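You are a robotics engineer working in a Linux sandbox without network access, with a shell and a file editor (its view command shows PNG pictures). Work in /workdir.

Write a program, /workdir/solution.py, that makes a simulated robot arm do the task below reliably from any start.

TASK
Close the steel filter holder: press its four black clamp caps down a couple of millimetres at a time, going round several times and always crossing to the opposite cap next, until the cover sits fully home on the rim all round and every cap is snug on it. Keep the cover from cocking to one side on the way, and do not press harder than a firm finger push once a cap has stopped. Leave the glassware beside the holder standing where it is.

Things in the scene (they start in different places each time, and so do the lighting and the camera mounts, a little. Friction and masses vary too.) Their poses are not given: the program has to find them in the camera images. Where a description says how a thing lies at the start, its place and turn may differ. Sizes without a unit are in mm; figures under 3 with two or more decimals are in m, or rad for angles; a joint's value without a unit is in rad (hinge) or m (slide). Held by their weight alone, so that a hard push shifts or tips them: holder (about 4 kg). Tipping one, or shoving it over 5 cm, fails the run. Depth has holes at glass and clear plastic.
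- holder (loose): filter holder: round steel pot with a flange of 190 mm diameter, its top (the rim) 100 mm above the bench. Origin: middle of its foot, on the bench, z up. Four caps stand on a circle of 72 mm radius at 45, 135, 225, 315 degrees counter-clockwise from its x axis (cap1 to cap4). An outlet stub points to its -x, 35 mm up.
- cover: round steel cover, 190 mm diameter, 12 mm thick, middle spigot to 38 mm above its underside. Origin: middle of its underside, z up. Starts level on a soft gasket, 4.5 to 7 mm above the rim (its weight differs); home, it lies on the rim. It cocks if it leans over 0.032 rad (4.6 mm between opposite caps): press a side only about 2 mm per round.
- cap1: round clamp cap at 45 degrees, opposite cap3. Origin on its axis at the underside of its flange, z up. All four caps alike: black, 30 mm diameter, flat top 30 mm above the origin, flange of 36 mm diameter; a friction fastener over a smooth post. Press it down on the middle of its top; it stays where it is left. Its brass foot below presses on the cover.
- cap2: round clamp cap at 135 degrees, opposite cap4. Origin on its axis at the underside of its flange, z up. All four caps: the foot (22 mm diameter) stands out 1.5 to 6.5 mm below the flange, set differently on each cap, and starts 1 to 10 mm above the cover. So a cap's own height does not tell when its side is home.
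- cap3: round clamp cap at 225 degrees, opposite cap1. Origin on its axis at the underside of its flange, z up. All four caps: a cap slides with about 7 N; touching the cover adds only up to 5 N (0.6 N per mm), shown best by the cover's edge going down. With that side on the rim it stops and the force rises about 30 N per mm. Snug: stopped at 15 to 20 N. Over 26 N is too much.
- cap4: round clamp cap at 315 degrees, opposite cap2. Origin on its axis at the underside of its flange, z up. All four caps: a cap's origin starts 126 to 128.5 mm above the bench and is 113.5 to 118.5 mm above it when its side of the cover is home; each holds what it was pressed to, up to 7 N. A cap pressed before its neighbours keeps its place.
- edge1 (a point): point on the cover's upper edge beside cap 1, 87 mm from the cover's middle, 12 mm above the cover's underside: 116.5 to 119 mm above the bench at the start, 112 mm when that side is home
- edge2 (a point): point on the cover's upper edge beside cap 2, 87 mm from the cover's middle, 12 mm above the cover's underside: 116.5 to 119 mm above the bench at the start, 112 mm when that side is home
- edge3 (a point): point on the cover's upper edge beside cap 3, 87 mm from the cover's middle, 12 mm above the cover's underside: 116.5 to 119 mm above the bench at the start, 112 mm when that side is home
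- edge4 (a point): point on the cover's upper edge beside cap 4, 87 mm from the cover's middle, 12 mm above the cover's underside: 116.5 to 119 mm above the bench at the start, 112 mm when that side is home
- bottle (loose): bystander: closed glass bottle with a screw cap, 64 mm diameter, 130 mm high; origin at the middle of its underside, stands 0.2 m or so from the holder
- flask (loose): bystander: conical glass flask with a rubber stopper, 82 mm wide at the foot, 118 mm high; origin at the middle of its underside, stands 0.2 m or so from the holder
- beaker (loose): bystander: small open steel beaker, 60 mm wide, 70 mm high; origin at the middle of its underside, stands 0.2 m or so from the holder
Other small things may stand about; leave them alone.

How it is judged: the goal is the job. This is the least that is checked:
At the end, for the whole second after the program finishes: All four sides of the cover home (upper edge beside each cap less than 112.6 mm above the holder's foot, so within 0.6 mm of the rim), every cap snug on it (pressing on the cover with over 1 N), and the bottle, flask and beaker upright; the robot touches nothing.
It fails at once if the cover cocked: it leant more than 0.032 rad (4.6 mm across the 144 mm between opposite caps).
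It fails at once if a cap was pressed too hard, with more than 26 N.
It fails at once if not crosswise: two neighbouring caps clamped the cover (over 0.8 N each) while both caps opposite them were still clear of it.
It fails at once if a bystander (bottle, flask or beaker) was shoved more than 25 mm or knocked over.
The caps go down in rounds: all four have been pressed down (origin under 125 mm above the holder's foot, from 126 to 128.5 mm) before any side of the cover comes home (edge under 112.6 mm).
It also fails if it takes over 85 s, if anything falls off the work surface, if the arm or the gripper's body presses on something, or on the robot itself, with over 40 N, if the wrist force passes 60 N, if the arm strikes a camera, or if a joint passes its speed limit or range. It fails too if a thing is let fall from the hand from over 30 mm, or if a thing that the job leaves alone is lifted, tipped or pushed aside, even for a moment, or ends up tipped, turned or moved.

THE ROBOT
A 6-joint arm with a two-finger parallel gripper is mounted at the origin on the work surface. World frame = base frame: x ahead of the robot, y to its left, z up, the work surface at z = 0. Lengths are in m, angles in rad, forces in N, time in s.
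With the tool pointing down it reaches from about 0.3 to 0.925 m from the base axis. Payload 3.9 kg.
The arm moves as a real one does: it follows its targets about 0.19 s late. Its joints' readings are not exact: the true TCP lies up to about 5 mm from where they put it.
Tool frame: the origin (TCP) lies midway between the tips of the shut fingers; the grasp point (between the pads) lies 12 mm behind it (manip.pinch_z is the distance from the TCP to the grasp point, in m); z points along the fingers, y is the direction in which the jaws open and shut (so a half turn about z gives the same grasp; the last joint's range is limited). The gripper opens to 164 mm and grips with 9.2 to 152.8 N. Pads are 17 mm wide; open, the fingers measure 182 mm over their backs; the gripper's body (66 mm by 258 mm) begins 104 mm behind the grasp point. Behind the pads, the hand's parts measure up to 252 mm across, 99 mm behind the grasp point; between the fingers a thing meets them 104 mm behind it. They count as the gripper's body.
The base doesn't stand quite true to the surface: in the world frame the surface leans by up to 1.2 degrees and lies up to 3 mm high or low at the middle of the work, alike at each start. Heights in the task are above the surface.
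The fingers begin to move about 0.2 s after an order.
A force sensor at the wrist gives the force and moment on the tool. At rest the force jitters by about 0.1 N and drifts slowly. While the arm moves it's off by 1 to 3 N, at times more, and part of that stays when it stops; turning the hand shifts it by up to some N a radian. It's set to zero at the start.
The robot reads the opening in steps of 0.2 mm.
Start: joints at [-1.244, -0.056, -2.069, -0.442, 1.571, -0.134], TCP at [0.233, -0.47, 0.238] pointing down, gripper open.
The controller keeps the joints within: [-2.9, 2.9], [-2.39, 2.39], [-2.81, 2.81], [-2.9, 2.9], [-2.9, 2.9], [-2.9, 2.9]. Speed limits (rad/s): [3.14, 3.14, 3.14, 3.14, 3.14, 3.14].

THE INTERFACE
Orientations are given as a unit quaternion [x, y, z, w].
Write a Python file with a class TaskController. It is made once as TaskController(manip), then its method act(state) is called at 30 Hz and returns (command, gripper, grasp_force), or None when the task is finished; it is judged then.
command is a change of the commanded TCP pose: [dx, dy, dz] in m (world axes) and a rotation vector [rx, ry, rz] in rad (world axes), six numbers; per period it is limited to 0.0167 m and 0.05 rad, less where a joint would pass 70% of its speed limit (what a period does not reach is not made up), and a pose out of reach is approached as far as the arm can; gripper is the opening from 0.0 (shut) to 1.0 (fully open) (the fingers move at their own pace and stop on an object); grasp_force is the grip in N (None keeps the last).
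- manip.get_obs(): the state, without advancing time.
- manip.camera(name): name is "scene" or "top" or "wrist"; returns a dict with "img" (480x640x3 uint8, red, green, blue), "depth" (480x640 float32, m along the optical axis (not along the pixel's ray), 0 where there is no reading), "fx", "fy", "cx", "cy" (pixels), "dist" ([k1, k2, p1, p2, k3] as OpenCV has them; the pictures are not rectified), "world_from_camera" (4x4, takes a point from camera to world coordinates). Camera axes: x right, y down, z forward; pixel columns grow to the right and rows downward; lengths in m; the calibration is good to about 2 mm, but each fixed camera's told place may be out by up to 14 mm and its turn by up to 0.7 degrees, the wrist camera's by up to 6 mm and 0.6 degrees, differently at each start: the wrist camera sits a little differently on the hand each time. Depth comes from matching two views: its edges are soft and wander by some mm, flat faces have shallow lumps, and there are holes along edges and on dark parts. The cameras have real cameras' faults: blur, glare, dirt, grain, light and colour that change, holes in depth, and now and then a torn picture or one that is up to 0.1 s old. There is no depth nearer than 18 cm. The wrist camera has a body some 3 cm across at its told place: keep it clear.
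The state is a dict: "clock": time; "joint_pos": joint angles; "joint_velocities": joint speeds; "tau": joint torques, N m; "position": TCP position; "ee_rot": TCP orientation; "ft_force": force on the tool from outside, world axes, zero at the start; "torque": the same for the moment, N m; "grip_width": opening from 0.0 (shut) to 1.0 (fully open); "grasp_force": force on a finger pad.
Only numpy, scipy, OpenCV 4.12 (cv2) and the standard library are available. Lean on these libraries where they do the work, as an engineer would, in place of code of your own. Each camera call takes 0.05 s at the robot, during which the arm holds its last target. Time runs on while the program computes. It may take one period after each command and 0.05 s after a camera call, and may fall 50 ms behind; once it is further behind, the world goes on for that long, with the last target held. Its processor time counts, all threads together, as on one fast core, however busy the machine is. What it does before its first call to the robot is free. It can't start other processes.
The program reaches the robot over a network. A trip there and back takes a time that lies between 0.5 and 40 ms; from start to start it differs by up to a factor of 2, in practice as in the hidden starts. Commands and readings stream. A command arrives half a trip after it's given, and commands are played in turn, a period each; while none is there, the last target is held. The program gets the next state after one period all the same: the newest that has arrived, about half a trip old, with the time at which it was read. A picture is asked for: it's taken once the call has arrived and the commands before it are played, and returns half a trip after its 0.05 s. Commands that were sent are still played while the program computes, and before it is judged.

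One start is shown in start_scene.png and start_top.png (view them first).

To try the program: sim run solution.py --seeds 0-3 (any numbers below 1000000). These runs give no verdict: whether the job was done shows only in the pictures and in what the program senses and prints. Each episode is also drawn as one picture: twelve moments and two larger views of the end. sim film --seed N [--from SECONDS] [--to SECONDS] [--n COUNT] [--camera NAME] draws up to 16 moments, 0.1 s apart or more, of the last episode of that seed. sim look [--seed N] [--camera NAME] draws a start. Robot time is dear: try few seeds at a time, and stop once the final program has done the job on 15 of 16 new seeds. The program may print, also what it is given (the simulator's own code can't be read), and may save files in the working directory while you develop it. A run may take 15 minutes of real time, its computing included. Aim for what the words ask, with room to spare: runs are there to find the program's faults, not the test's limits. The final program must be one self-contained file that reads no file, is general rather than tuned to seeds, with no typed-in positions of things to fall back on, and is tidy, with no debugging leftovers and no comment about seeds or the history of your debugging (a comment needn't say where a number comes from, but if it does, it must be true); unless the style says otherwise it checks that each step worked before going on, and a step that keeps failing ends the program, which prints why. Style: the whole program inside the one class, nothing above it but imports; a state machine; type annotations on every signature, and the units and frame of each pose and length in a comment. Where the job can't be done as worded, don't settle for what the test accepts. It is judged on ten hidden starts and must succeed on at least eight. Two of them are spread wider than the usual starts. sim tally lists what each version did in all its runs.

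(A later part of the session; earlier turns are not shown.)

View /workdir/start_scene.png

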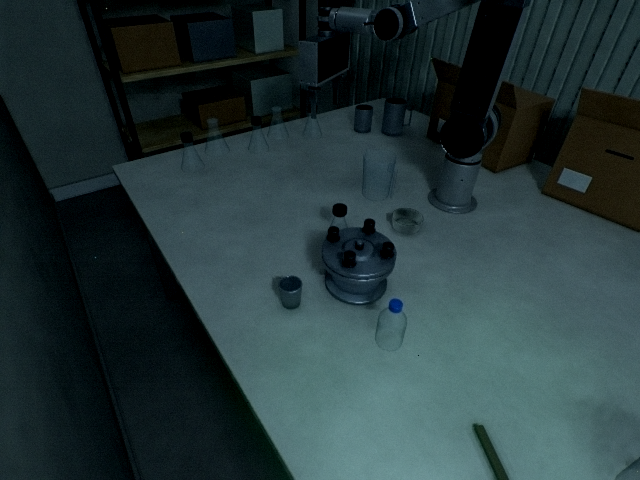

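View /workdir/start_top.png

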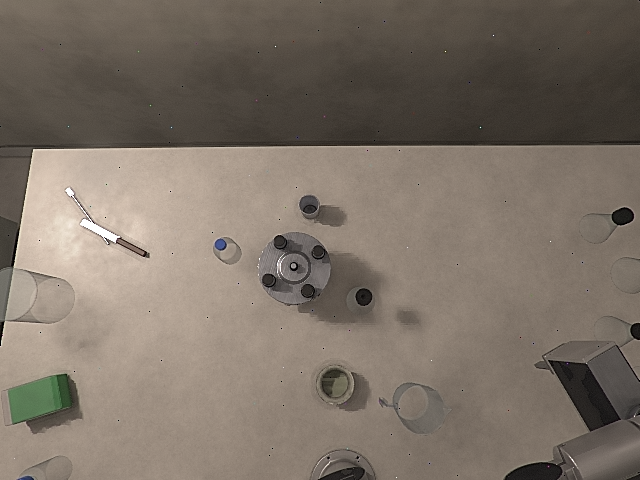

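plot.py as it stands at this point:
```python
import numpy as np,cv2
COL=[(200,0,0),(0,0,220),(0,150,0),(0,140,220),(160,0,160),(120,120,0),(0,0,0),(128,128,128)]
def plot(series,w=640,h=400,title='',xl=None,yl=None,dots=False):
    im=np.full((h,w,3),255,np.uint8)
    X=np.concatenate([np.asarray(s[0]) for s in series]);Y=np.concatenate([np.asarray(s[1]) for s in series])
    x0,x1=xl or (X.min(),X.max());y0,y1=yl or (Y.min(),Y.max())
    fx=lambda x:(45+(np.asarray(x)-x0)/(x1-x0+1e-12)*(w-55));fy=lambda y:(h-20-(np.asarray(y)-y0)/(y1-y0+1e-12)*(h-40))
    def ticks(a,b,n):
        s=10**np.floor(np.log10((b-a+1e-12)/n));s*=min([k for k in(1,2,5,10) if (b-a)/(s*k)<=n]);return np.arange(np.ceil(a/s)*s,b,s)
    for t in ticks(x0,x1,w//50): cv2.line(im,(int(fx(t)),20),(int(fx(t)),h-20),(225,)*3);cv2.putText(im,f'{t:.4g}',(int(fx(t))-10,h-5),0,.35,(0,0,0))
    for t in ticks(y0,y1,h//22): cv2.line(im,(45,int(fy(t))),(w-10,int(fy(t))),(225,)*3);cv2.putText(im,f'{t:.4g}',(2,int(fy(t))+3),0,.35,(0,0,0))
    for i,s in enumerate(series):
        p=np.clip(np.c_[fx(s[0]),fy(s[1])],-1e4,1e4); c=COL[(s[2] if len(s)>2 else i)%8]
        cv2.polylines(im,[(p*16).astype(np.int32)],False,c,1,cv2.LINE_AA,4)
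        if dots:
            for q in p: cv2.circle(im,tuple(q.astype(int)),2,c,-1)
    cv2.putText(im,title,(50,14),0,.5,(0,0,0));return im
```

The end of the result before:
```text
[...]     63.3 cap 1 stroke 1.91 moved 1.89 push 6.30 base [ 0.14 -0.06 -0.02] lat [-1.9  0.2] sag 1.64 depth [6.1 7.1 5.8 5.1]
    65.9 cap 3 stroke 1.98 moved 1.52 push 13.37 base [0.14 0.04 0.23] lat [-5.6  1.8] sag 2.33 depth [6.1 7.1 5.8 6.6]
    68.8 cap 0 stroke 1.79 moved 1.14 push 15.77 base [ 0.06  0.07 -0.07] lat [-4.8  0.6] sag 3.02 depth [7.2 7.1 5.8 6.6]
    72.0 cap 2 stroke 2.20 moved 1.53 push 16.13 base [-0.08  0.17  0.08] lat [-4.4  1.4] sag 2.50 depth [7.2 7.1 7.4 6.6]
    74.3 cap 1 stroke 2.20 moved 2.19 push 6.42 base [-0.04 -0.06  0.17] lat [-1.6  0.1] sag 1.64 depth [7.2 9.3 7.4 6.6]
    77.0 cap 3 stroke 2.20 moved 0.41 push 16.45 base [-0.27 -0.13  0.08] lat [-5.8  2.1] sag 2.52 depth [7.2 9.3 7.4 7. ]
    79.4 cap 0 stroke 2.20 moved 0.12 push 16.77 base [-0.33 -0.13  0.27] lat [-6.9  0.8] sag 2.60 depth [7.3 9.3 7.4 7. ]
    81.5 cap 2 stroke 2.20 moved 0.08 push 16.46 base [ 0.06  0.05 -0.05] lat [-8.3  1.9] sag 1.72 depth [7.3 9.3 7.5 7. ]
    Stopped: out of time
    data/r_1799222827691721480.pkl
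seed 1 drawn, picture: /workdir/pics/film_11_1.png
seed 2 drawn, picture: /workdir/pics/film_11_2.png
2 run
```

```bash
cd /workdir; cat > an.py <<'E'
import pickle,cv2,numpy as np,sys
from plot import plot
def load(f):
    log,pics=pickle.load(open(f,'rb'))
    g=lambda k:np.array([l[k] for l in log])
    return dict(t=g('clock'),p=g('position')*1e3,F=g('ft_force'),c=g('cmd')*1e3,mode=g('mode'),cap=g('cap'),n=g('n'),qd=g('joint_velocities'),q=g('joint_pos'),tq=g('torque'),tau=g('tau'),pics=pics)
def curves(d,w=900,h=420,yl=(-1,13)):
    ims=[]
    for k in range(4):
        S=[]
        for r,n in enumerate(np.unique(d['n'][d['cap']==k])):
            m=(d['n']==n)&(d['cap']==k)&(d['mode']!='move')
            if m.sum()>2:S.append((-d['p'][m,2],d['F'][m,2]))
        ims.append(plot(S,w,h,f'cap{k}',dots=True,yl=yl))
    return np.vstack([np.hstack(ims[:2]),np.hstack(ims[2:])])
if __name__=='__main__':
    cv2.imwrite('pics/a.png',np.vstack([curves(load(f)) for f in sys.argv[1:]]))
    d=load(sys.argv[1]);m=(d['t']>22)&(d['t']<31);t=d['t'][m]
    cv2.imwrite('pics/b.png',np.vstack([plot([(t,d['F'][m,i]) for i in range(3)],1800,400,dots=True),plot([(t,d['p'][m,2]),(t,d['c'][m,2])],1800,500,dots=True),plot([(t,d['p'][m,i]-d['c'][m,i]) for i in range(3)],1800,400,yl=(-4,4))]))
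E
python3 an.py data/r_*
```

View /workdir/pics/a.png

View /workdir/pics/b.png

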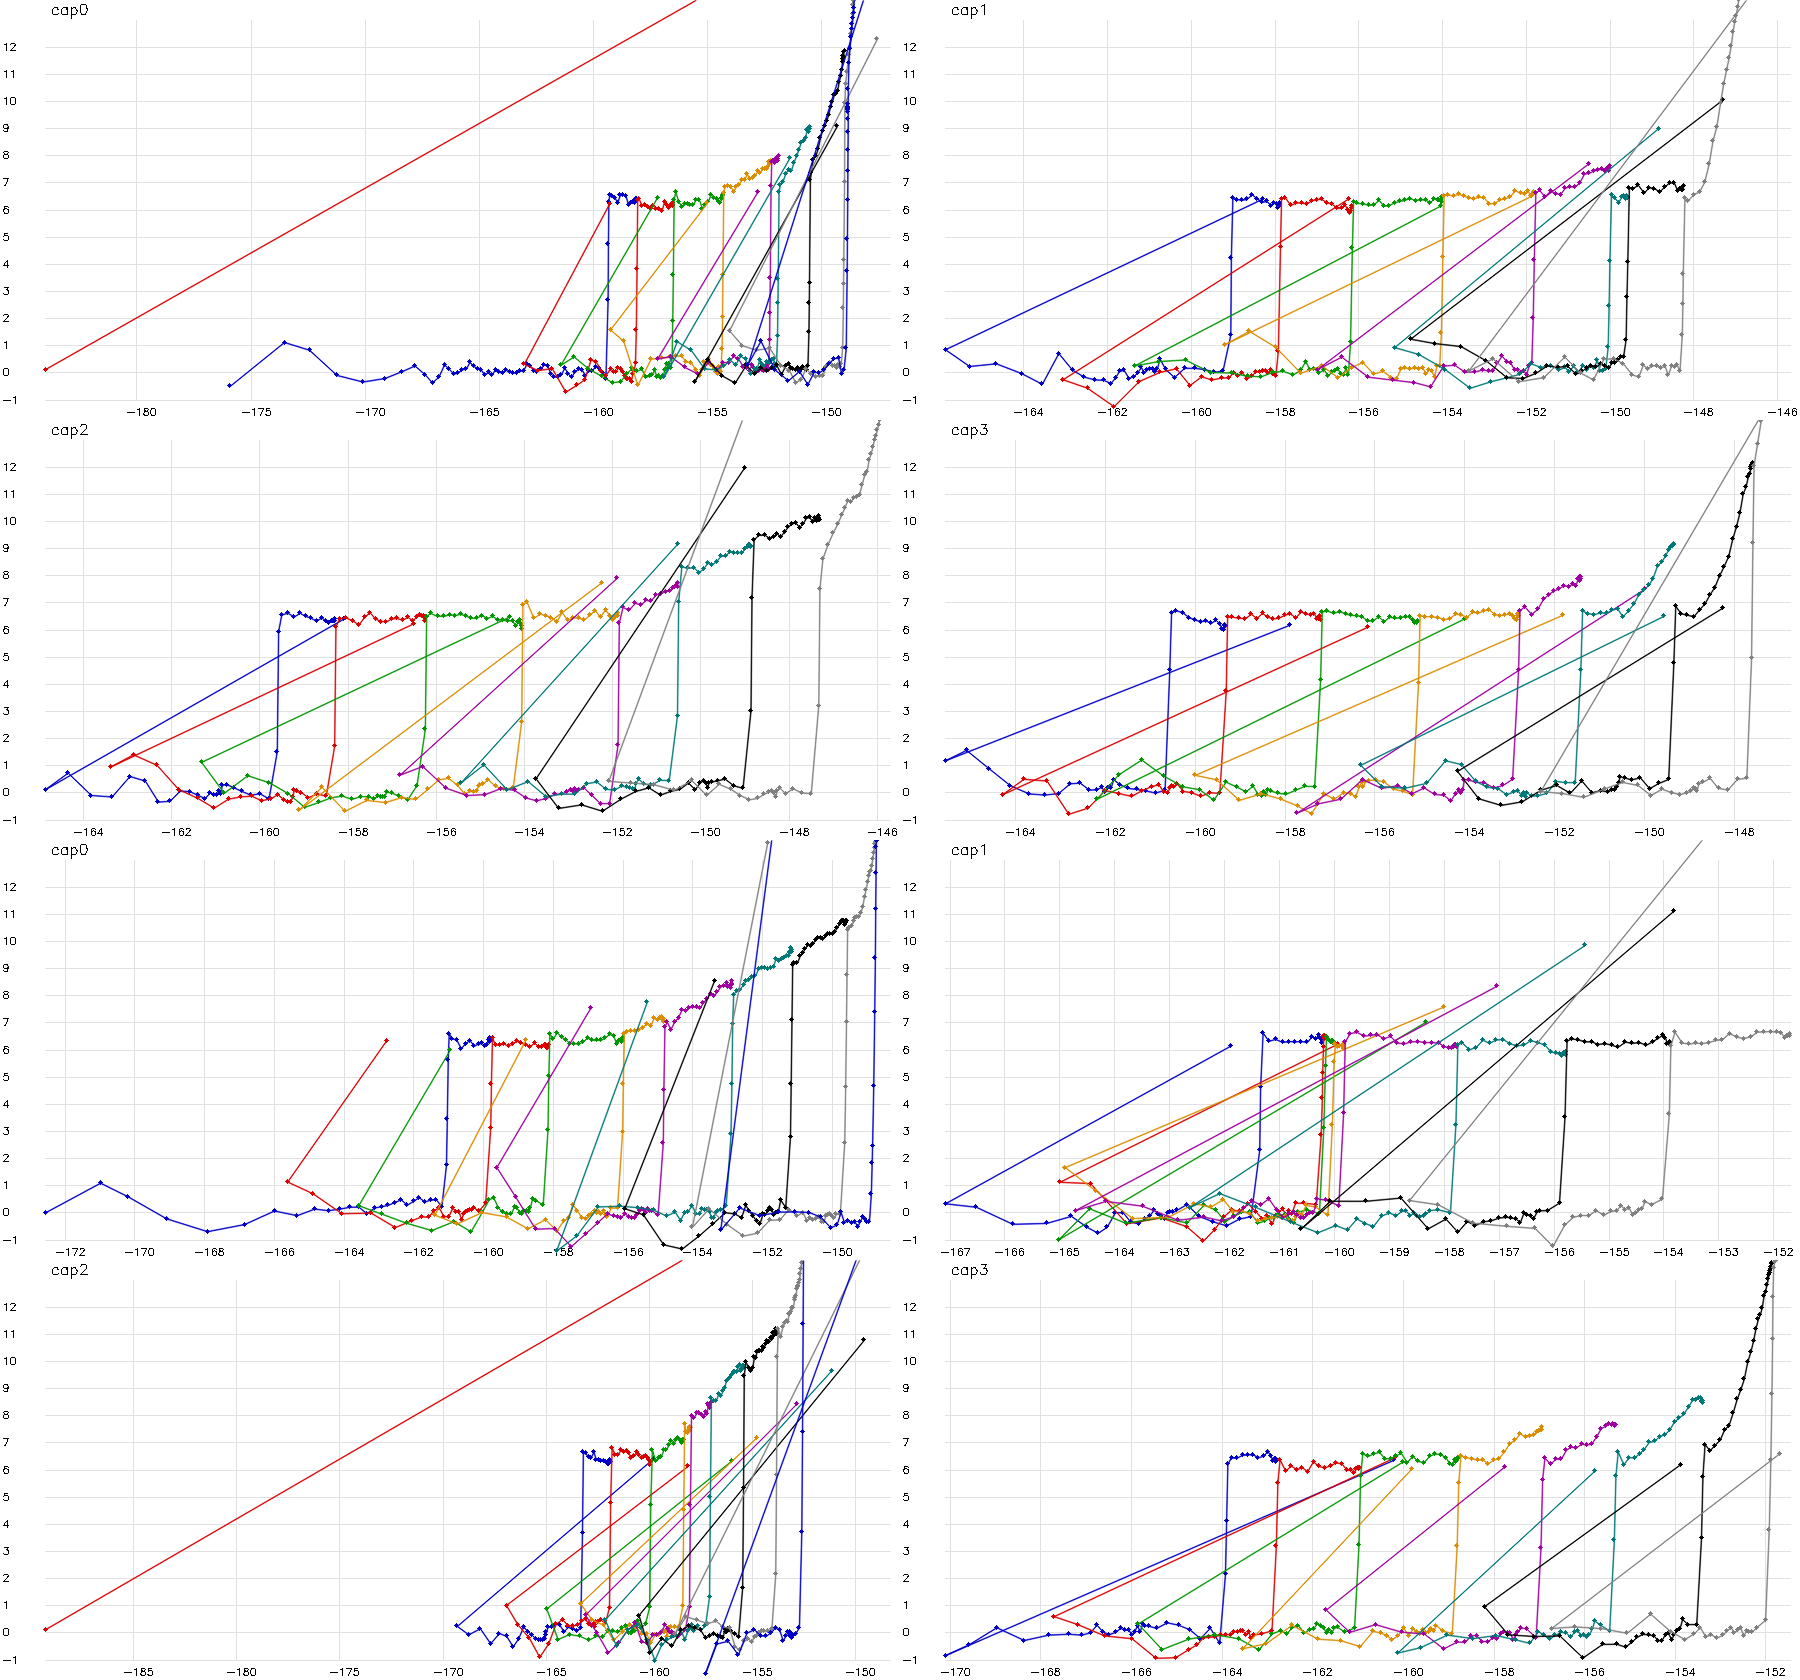

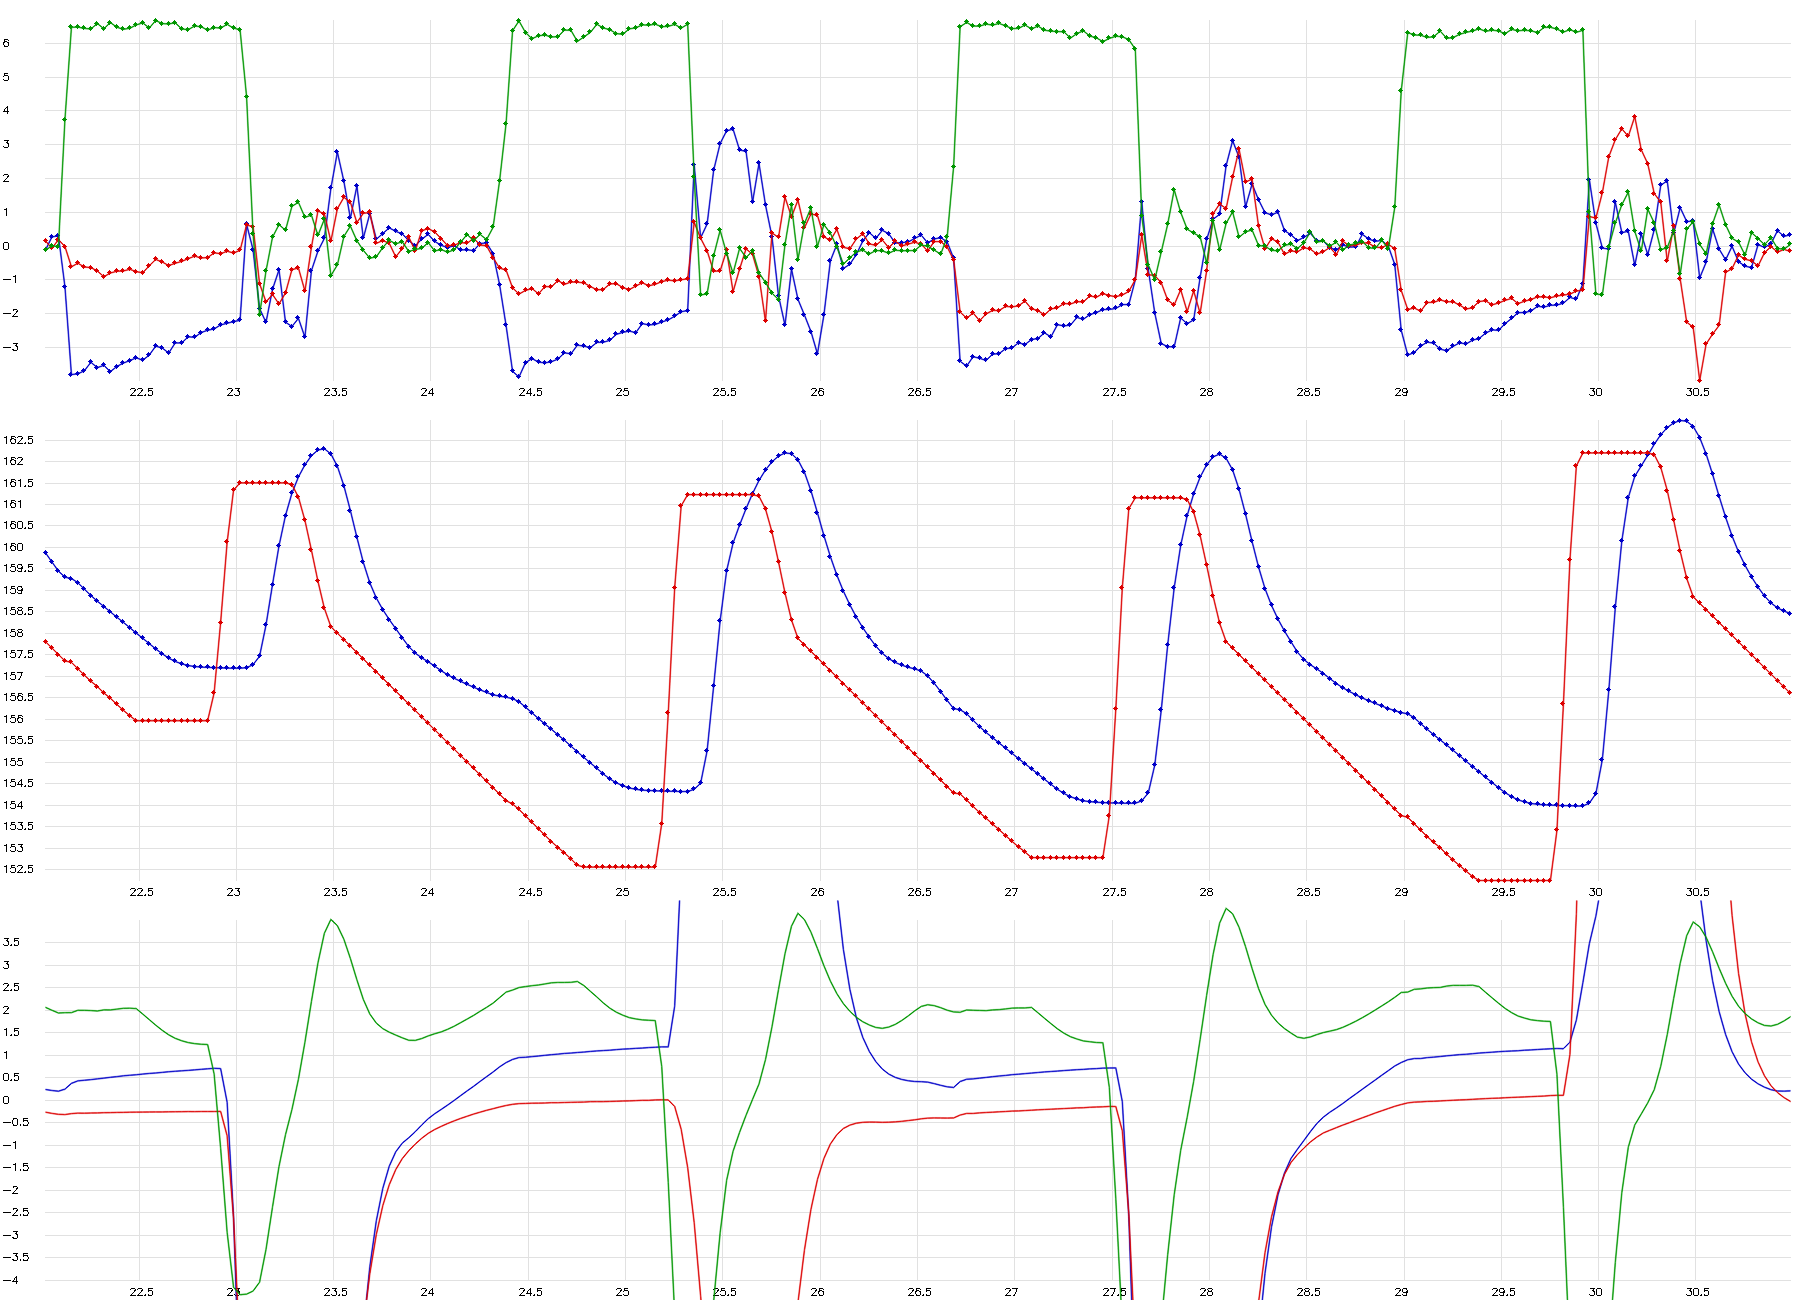

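```bash
cd /workdir; cat > fit.py <<'E'
import numpy as np,sys,cv2,pickle
from an import load
from plot import plot
from scipy.optimize import least_squares
np.set_printoptions(precision=2,suppress=True,linewidth=160)
def pose(u,kz,kt):
    deep=np.maximum(u[:,:2],u[:,2:]);mean=(u[:,:2]+u[:,2:])/2
    s=np.max([np.zeros(len(u)),kt*deep.max(1)/(kz+kt),kt*deep.sum(1)/(kz+2*kt),mean.max(1)],0)
    return s,np.maximum(deep-s[:,None],0)
def E(u,kz,kt):
    s,t=pose(u,kz,kt);return (kz*s*s+kt*(t*t).sum(1))/2
def loads(u,i,kz,kt,h=.05):
    e=np.eye(4)[i]*h;return (E(u+e,kz,kt)-E(u-e,kz,kt))/(2*h)
def samples(d):
    near=np.array([d['p'][(d['cap']==k)&(d['F'][:,2]>5.5)&(d['mode']!='move'),:2][0] for k in range(4)])
    dist=np.linalg.norm(d['p'][:,None,:2]-near,axis=2);k=dist.argmin(1)
    on=(d['F'][:,2]>5.6)&(dist.min(1)<6)
    top=np.array([d['p'][on&(k==i),2][0] for i in range(4)]);Z=[];I=[];ok=[];start=None;N=[];n=-1
    idx=np.where(on)[0]
    for j in idx:
        if not on[j-1]: start=top[k[j]];n+=1
        top[k[j]]=min(top[k[j]],d['p'][j,2]);Z.append(top.copy());I.append(k[j]);N.append(n)
        ok.append(d['p'][j,2]<start-.08 and on[min(j+2,len(on)-1)] and on[j-1])
    return np.array(Z),np.array(I),d['F'][idx,2],np.array(ok),d['t'][idx],np.array(N)
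def fit(Z,I,F,ok,free=True):
    t0=np.array([Z[ok&(I==k)&(F>7.1),k][0]+1.1 if (ok&(I==k)&(F>7.1)).any() else 100 for k in range(4)])
    best=None
    for _ in range(3):
        m=ok&((t0-Z).max(1)<4.0)
        for sh in ([0,0,0,0],[0,1.5,0,1.5],[0,3,0,3],[1.5,0,1.5,0],[0,3,0,0],[0,0,0,3],[0,1.5,0,0],[0,0,0,1.5]):
            r=least_squares(lambda x:np.r_[x[4]+loads(x[:4]-Z[m],I[m],x[5],x[6])-F[m],(x[5:]-[2,.9])*(.1 if free else 100)],np.r_[t0+sh,6.4,2,.9],loss='soft_l1',f_scale=.3)
            if best is None or r.cost<best.cost:best=r
        x=best.x;t0=x[:4];best=None
    return x
if __name__=='__main__':
    ims=[]
    for f in sys.argv[1:]:
        d=load(f);Z,I,F,ok,t,N=samples(d);x=fit(Z,I,F,ok);print(x,'depth at end',x[:4]-Z[-1])
        M=x[4]+loads(x[:4]-Z,I,x[5],x[6]);j=np.arange(ok.sum())
        ims.append(plot([(j,F[ok]),(j,M[ok])]+[(j,5+(x[k]-Z[ok,k]).clip(0)/2) for k in range(4)],1800,600,yl=(5,13)))
        m=ok&(M<x[4]+.01);e=F[m]-F[m].mean()
        print('sd',e.std(),[round(np.mean((e[l:]*e[:-l])[N[m][l:]==N[m][:-l]])/e.var(),2) for l in (1,2,3,5,8,12,16)],'percap',[e[I[m]==k].mean().round(2) for k in range(4)])
        pm=np.array([e[N[m]==n].mean() for n in np.unique(N[m])]);print(pm)
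        i0=[np.searchsorted(d['t'],t[N==n][0]) for n in np.unique(N[m])];b=np.array([d['F'][i-10:i-4,2].mean() for i in i0]);print(b,np.corrcoef(b,pm)[0,1])
    cv2.imwrite('pics/a.png',np.vstack(ims))
E
python3 fit.py data/r_*
```

View /workdir/pics/a.png

```text
[149.98 153.15 154.1  151.78   6.4    1.24   2.27] depth at end [1.1  7.46 5.91 5.04]
sd 2.9462454079512965 [np.float64(1.03), np.float64(1.05), np.float64(1.07), np.float64(1.13), np.float64(1.22), np.float64(1.4), np.float64(1.74)] percap [np.float64(0.26), np.float64(-1.14), np.float64(1.98), np.float64(-1.18)]
[-1.18 -1.17 -1.31 -1.42 -1.15 -1.4  -1.21 -1.2  -1.25 -0.69 -1.04 -1.05 -0.74 -0.78 -0.79  6.07]
[ 0.11  0.16  0.17 -0.17 -0.09  0.07  0.12 -0.07  0.01  0.16  0.25  0.07  0.12  0.11  0.39  0.27] 0.36626047767364145
[100.   159.96 156.13 105.45   6.32  10.98   0.72] depth at end [-59.83   7.77   7.81 -46.24]
sd 0.18180325647896617 [np.float64(0.84), np.float64(0.76), np.float64(0.71), np.float64(0.61), np.float64(0.44), np.float64(0.27), np.float64(0.03)] percap [np.float64(-0.04), np.float64(0.11), np.float64(-0.03), np.float64(-0.02)]
[-0.01  0.04  0.06 -0.14  0.19  0.08 -0.01 -0.16 -0.02 -0.23 -0.01  0.18]
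[ 0.45  0.23 -0.07  0.1   0.34  0.16 -0.16 -0.08 -0.07 -0.08 -0.11  0.1 ] 0.4253770179697226
```

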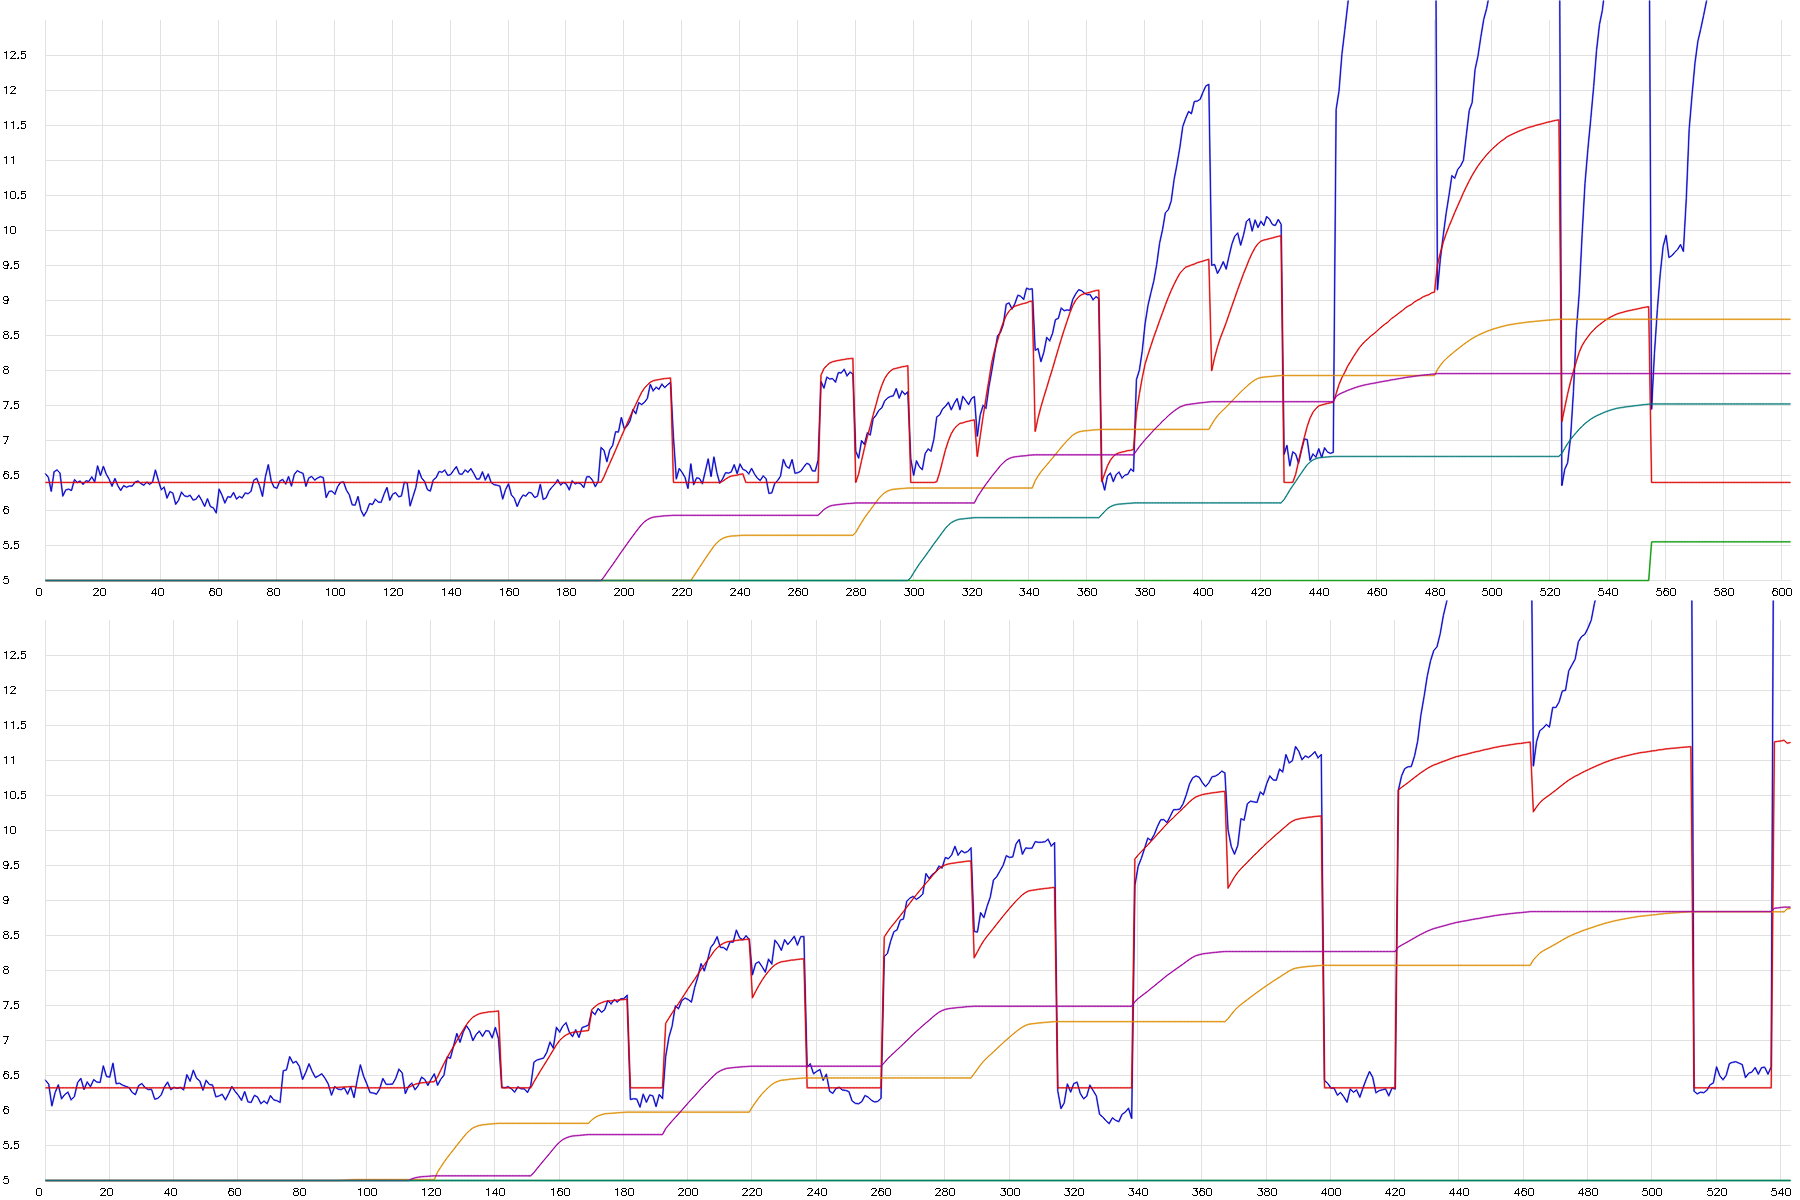

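```bash
cd /workdir; sed -i "s/near=np.array(\[d\['p'\]\[\(.*\),:2\]\[0\] for/near=np.array([np.median(d['p'][\1,:2],0) for/" fit.py; grep -n "near=" fit.py; python3 fit.py data/r_*
```

View /workdir/pics/a.png

```text
15:    near=np.array([np.median(d['p'][(d['cap']==k)&(d['F'][:,2]>5.5)&(d['mode']!='move'),:2],0) for k in range(4)])
[154.58 153.07 151.04 152.49   6.4    2.09   0.83] depth at end [6.39 6.34 5.35 5.49]
sd 1.598527641452747 [np.float64(0.97), np.float64(0.94), np.float64(0.89), np.float64(0.77), np.float64(0.55), np.float64(0.06), np.float64(0.06)] percap [np.float64(-0.51), np.float64(-0.22), np.float64(-0.35), np.float64(0.6)]
[-0.38 -0.37 -0.51 -0.51 -0.63 -0.35 -0.6  -0.28 -0.49 -0.41 -0.45 -0.36 -0.24 -0.34 -0.23 -0.17 -0.06  0.17  0.05  0.73  1.59  8.08]
[ 0.11  0.16  0.17  0.26 -0.17 -0.09  0.07  0.19  0.12 -0.07  0.01  0.03  0.25  0.07  0.4   0.11  0.33 -0.05  0.39  0.48  0.2   0.28] 0.2749224376855677
[156.11 145.33 159.71 159.62   6.33   1.51   1.03] depth at end [ 7.8  -6.36  7.52  8.18]
sd 0.18573825293165833 [np.float64(0.83), np.float64(0.76), np.float64(0.71), np.float64(0.64), np.float64(0.5), np.float64(0.38), np.float64(0.17)] percap [np.float64(-0.03), np.float64(-0.02), np.float64(0.1), np.float64(-0.0)]
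[-0.01  0.04  0.06  0.13 -0.14  0.15 -0.23  0.08 -0.01  0.14 -0.16  0.06 -0.01 -0.09 -0.23  0.02 -0.01  0.18]
[ 0.45  0.23 -0.07  0.18  0.1   0.34 -0.02  0.16 -0.16  0.13 -0.08  0.12 -0.07 -0.03 -0.08 -0.02 -0.11  0.1 ] 0.45269377072697625
```

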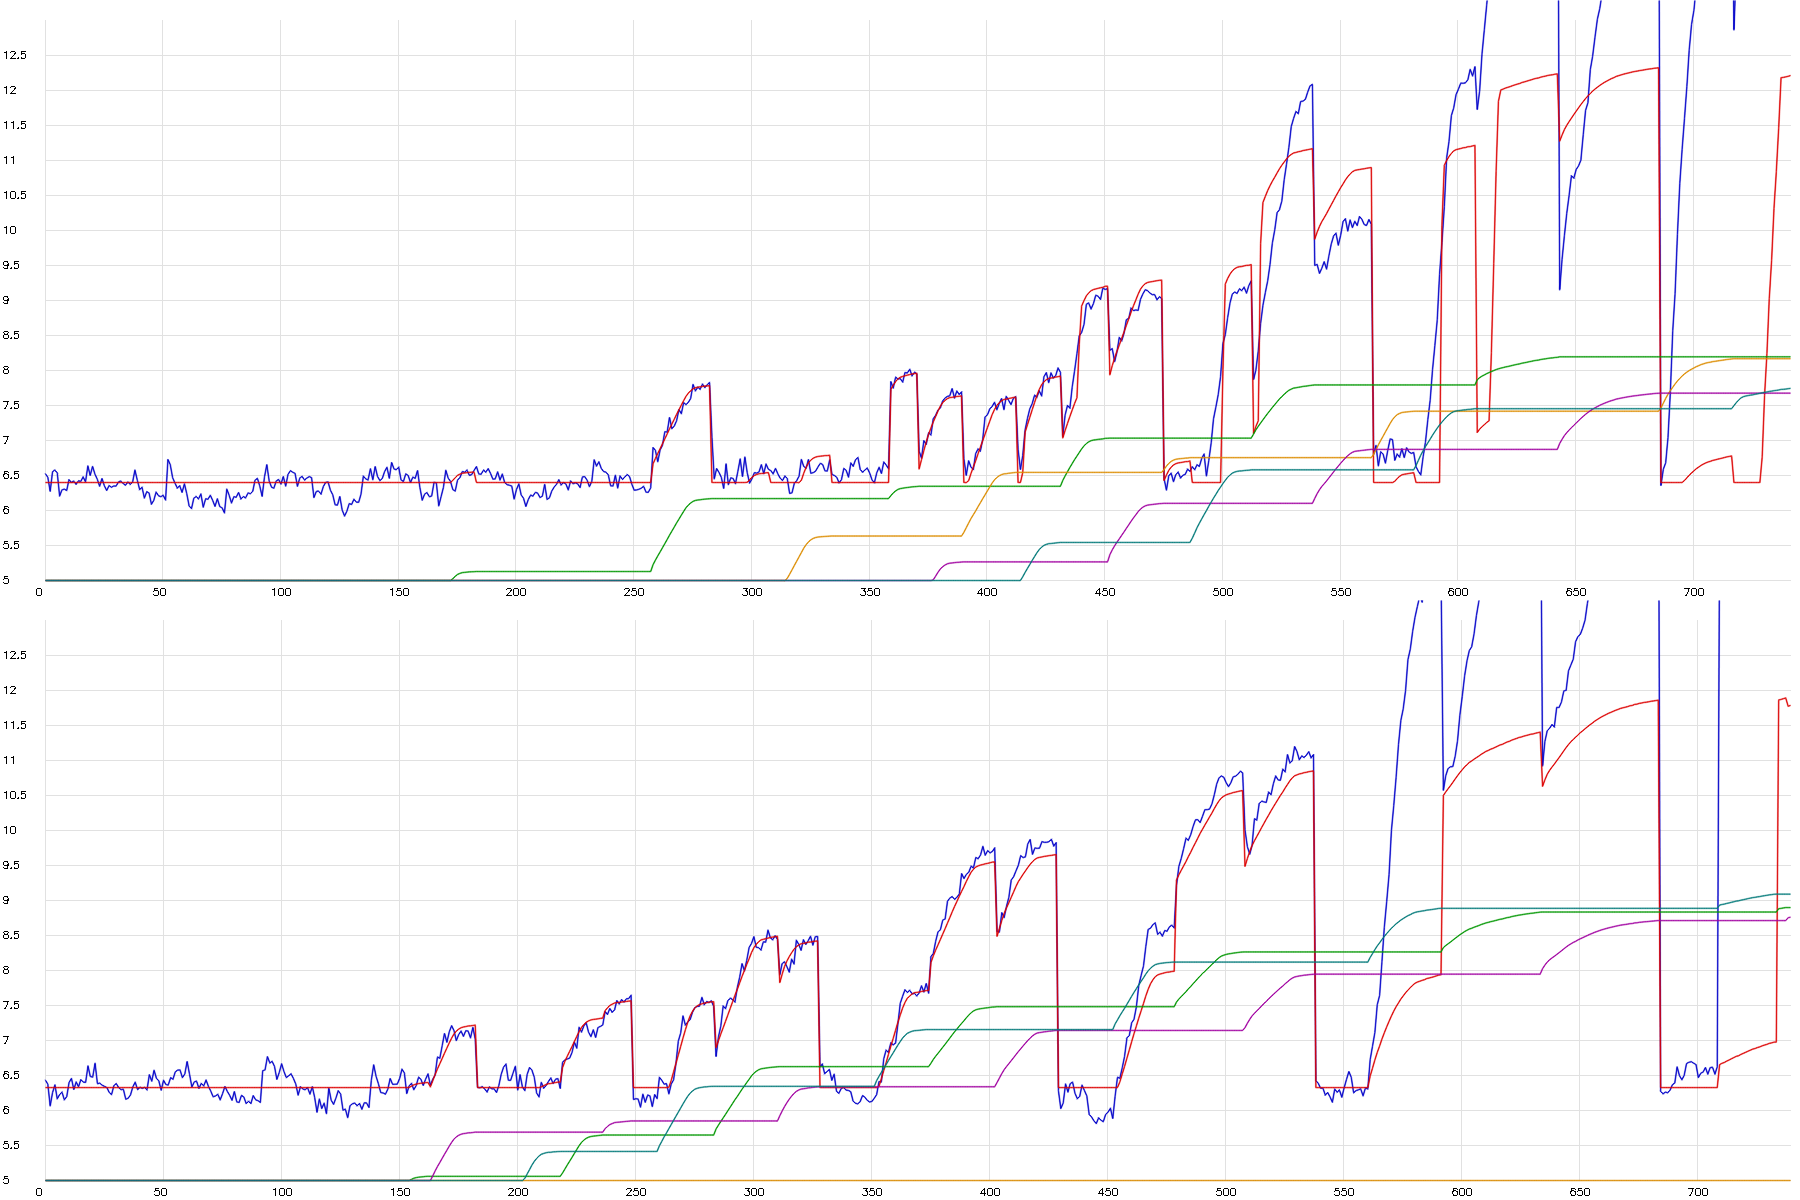

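```bash
cd /workdir; cat > fit2.py <<'E'
import numpy as np,sys,cv2,pickle
from an import load
from plot import plot
from fit import samples
from scipy.optimize import least_squares
np.set_printoptions(precision=2,suppress=True,linewidth=160)
A=np.array([[1,1,0],[1,0,1],[1,-1,0],[1,0,-1.]])
an=np.arange(16)*np.pi/8;B=np.c_[np.ones(16),np.cos(an)*1.25,np.sin(an)*1.25]
def solve(u,kz,kt,kc,kr,H):
    x=np.zeros((len(u),3));K=np.diag([kz,kt,kt])
    for it in range(25):
        a=(u-x@A.T>0)*kc;b=(x@B.T-H>0)*kr
        M=K+np.einsum('ni,ij,ik->njk',a,A,A)+np.einsum('ni,ij,ik->njk',b,B,B)
        y=np.linalg.solve(M,((a*u)@A+(b*H)@B)[...,None])[...,0]
        if abs(y-x).max()<1e-9:break
        x=y if it<10 else (x+y)/2
    return x,kc*np.maximum(u-x@A.T,0)
def drift(d,t,N):
    i0=np.array([np.searchsorted(d['t'],t[N==n][0]) for n in np.unique(N)]);b=np.array([d['F'][i-7:i-4,2].mean() for i in i0])
    w=np.exp(-.5*((t[:,None]-d['t'][i0])/8)**2);return (w*b).sum(1)/w.sum(1)
def prep(d):
    Z,I,F,ok,t,N=samples(d);return Z,I,F-drift(d,t,N),ok,t,N
if __name__=='__main__':
    ims=[]
    for f in sys.argv[1:]:
        d=load(f);Z,I,F,ok,t,N=prep(d);ok&=F<14
        def model(x,m=ok): return x[4]+solve(x[:4]-Z[m],*x[5:])[1][np.arange(m.sum()),I[m]]
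        best=None
        for H in (5,6,7):
            r=least_squares(lambda x:model(x)-F[ok],np.r_[Z[-1]+H+.5,6.3,1.8,.9,15,5,H],loss='soft_l1',f_scale=.3)
            if best is None or r.cost<best.cost:best=r
        x=best.x;print(x,'depth at end',x[:4]-Z[-1],best.fun.std())
        j=np.arange(ok.sum())
        ims.append(plot([(j,F[ok]),(j,model(x))]+[(j,5+(x[k]-Z[ok,k]).clip(0)/2) for k in range(4)],1800,600,yl=(5,14)))
    cv2.imwrite('pics/a.png',np.vstack(ims))
E
python3 fit2.py data/r_*
```

View /workdir/pics/a.png

```text
[154.27 152.78 151.62 153.     6.29   1.86   1.08  10.57   4.24   4.83] depth at end [6.08 6.05 5.93 6.01] 0.22258253872886383
[155.58 157.96 159.68 159.03   6.25   1.91   1.56  10.88   2.04   6.05] depth at end [7.26 6.27 7.49 7.6 ] 0.22341231872397416
```

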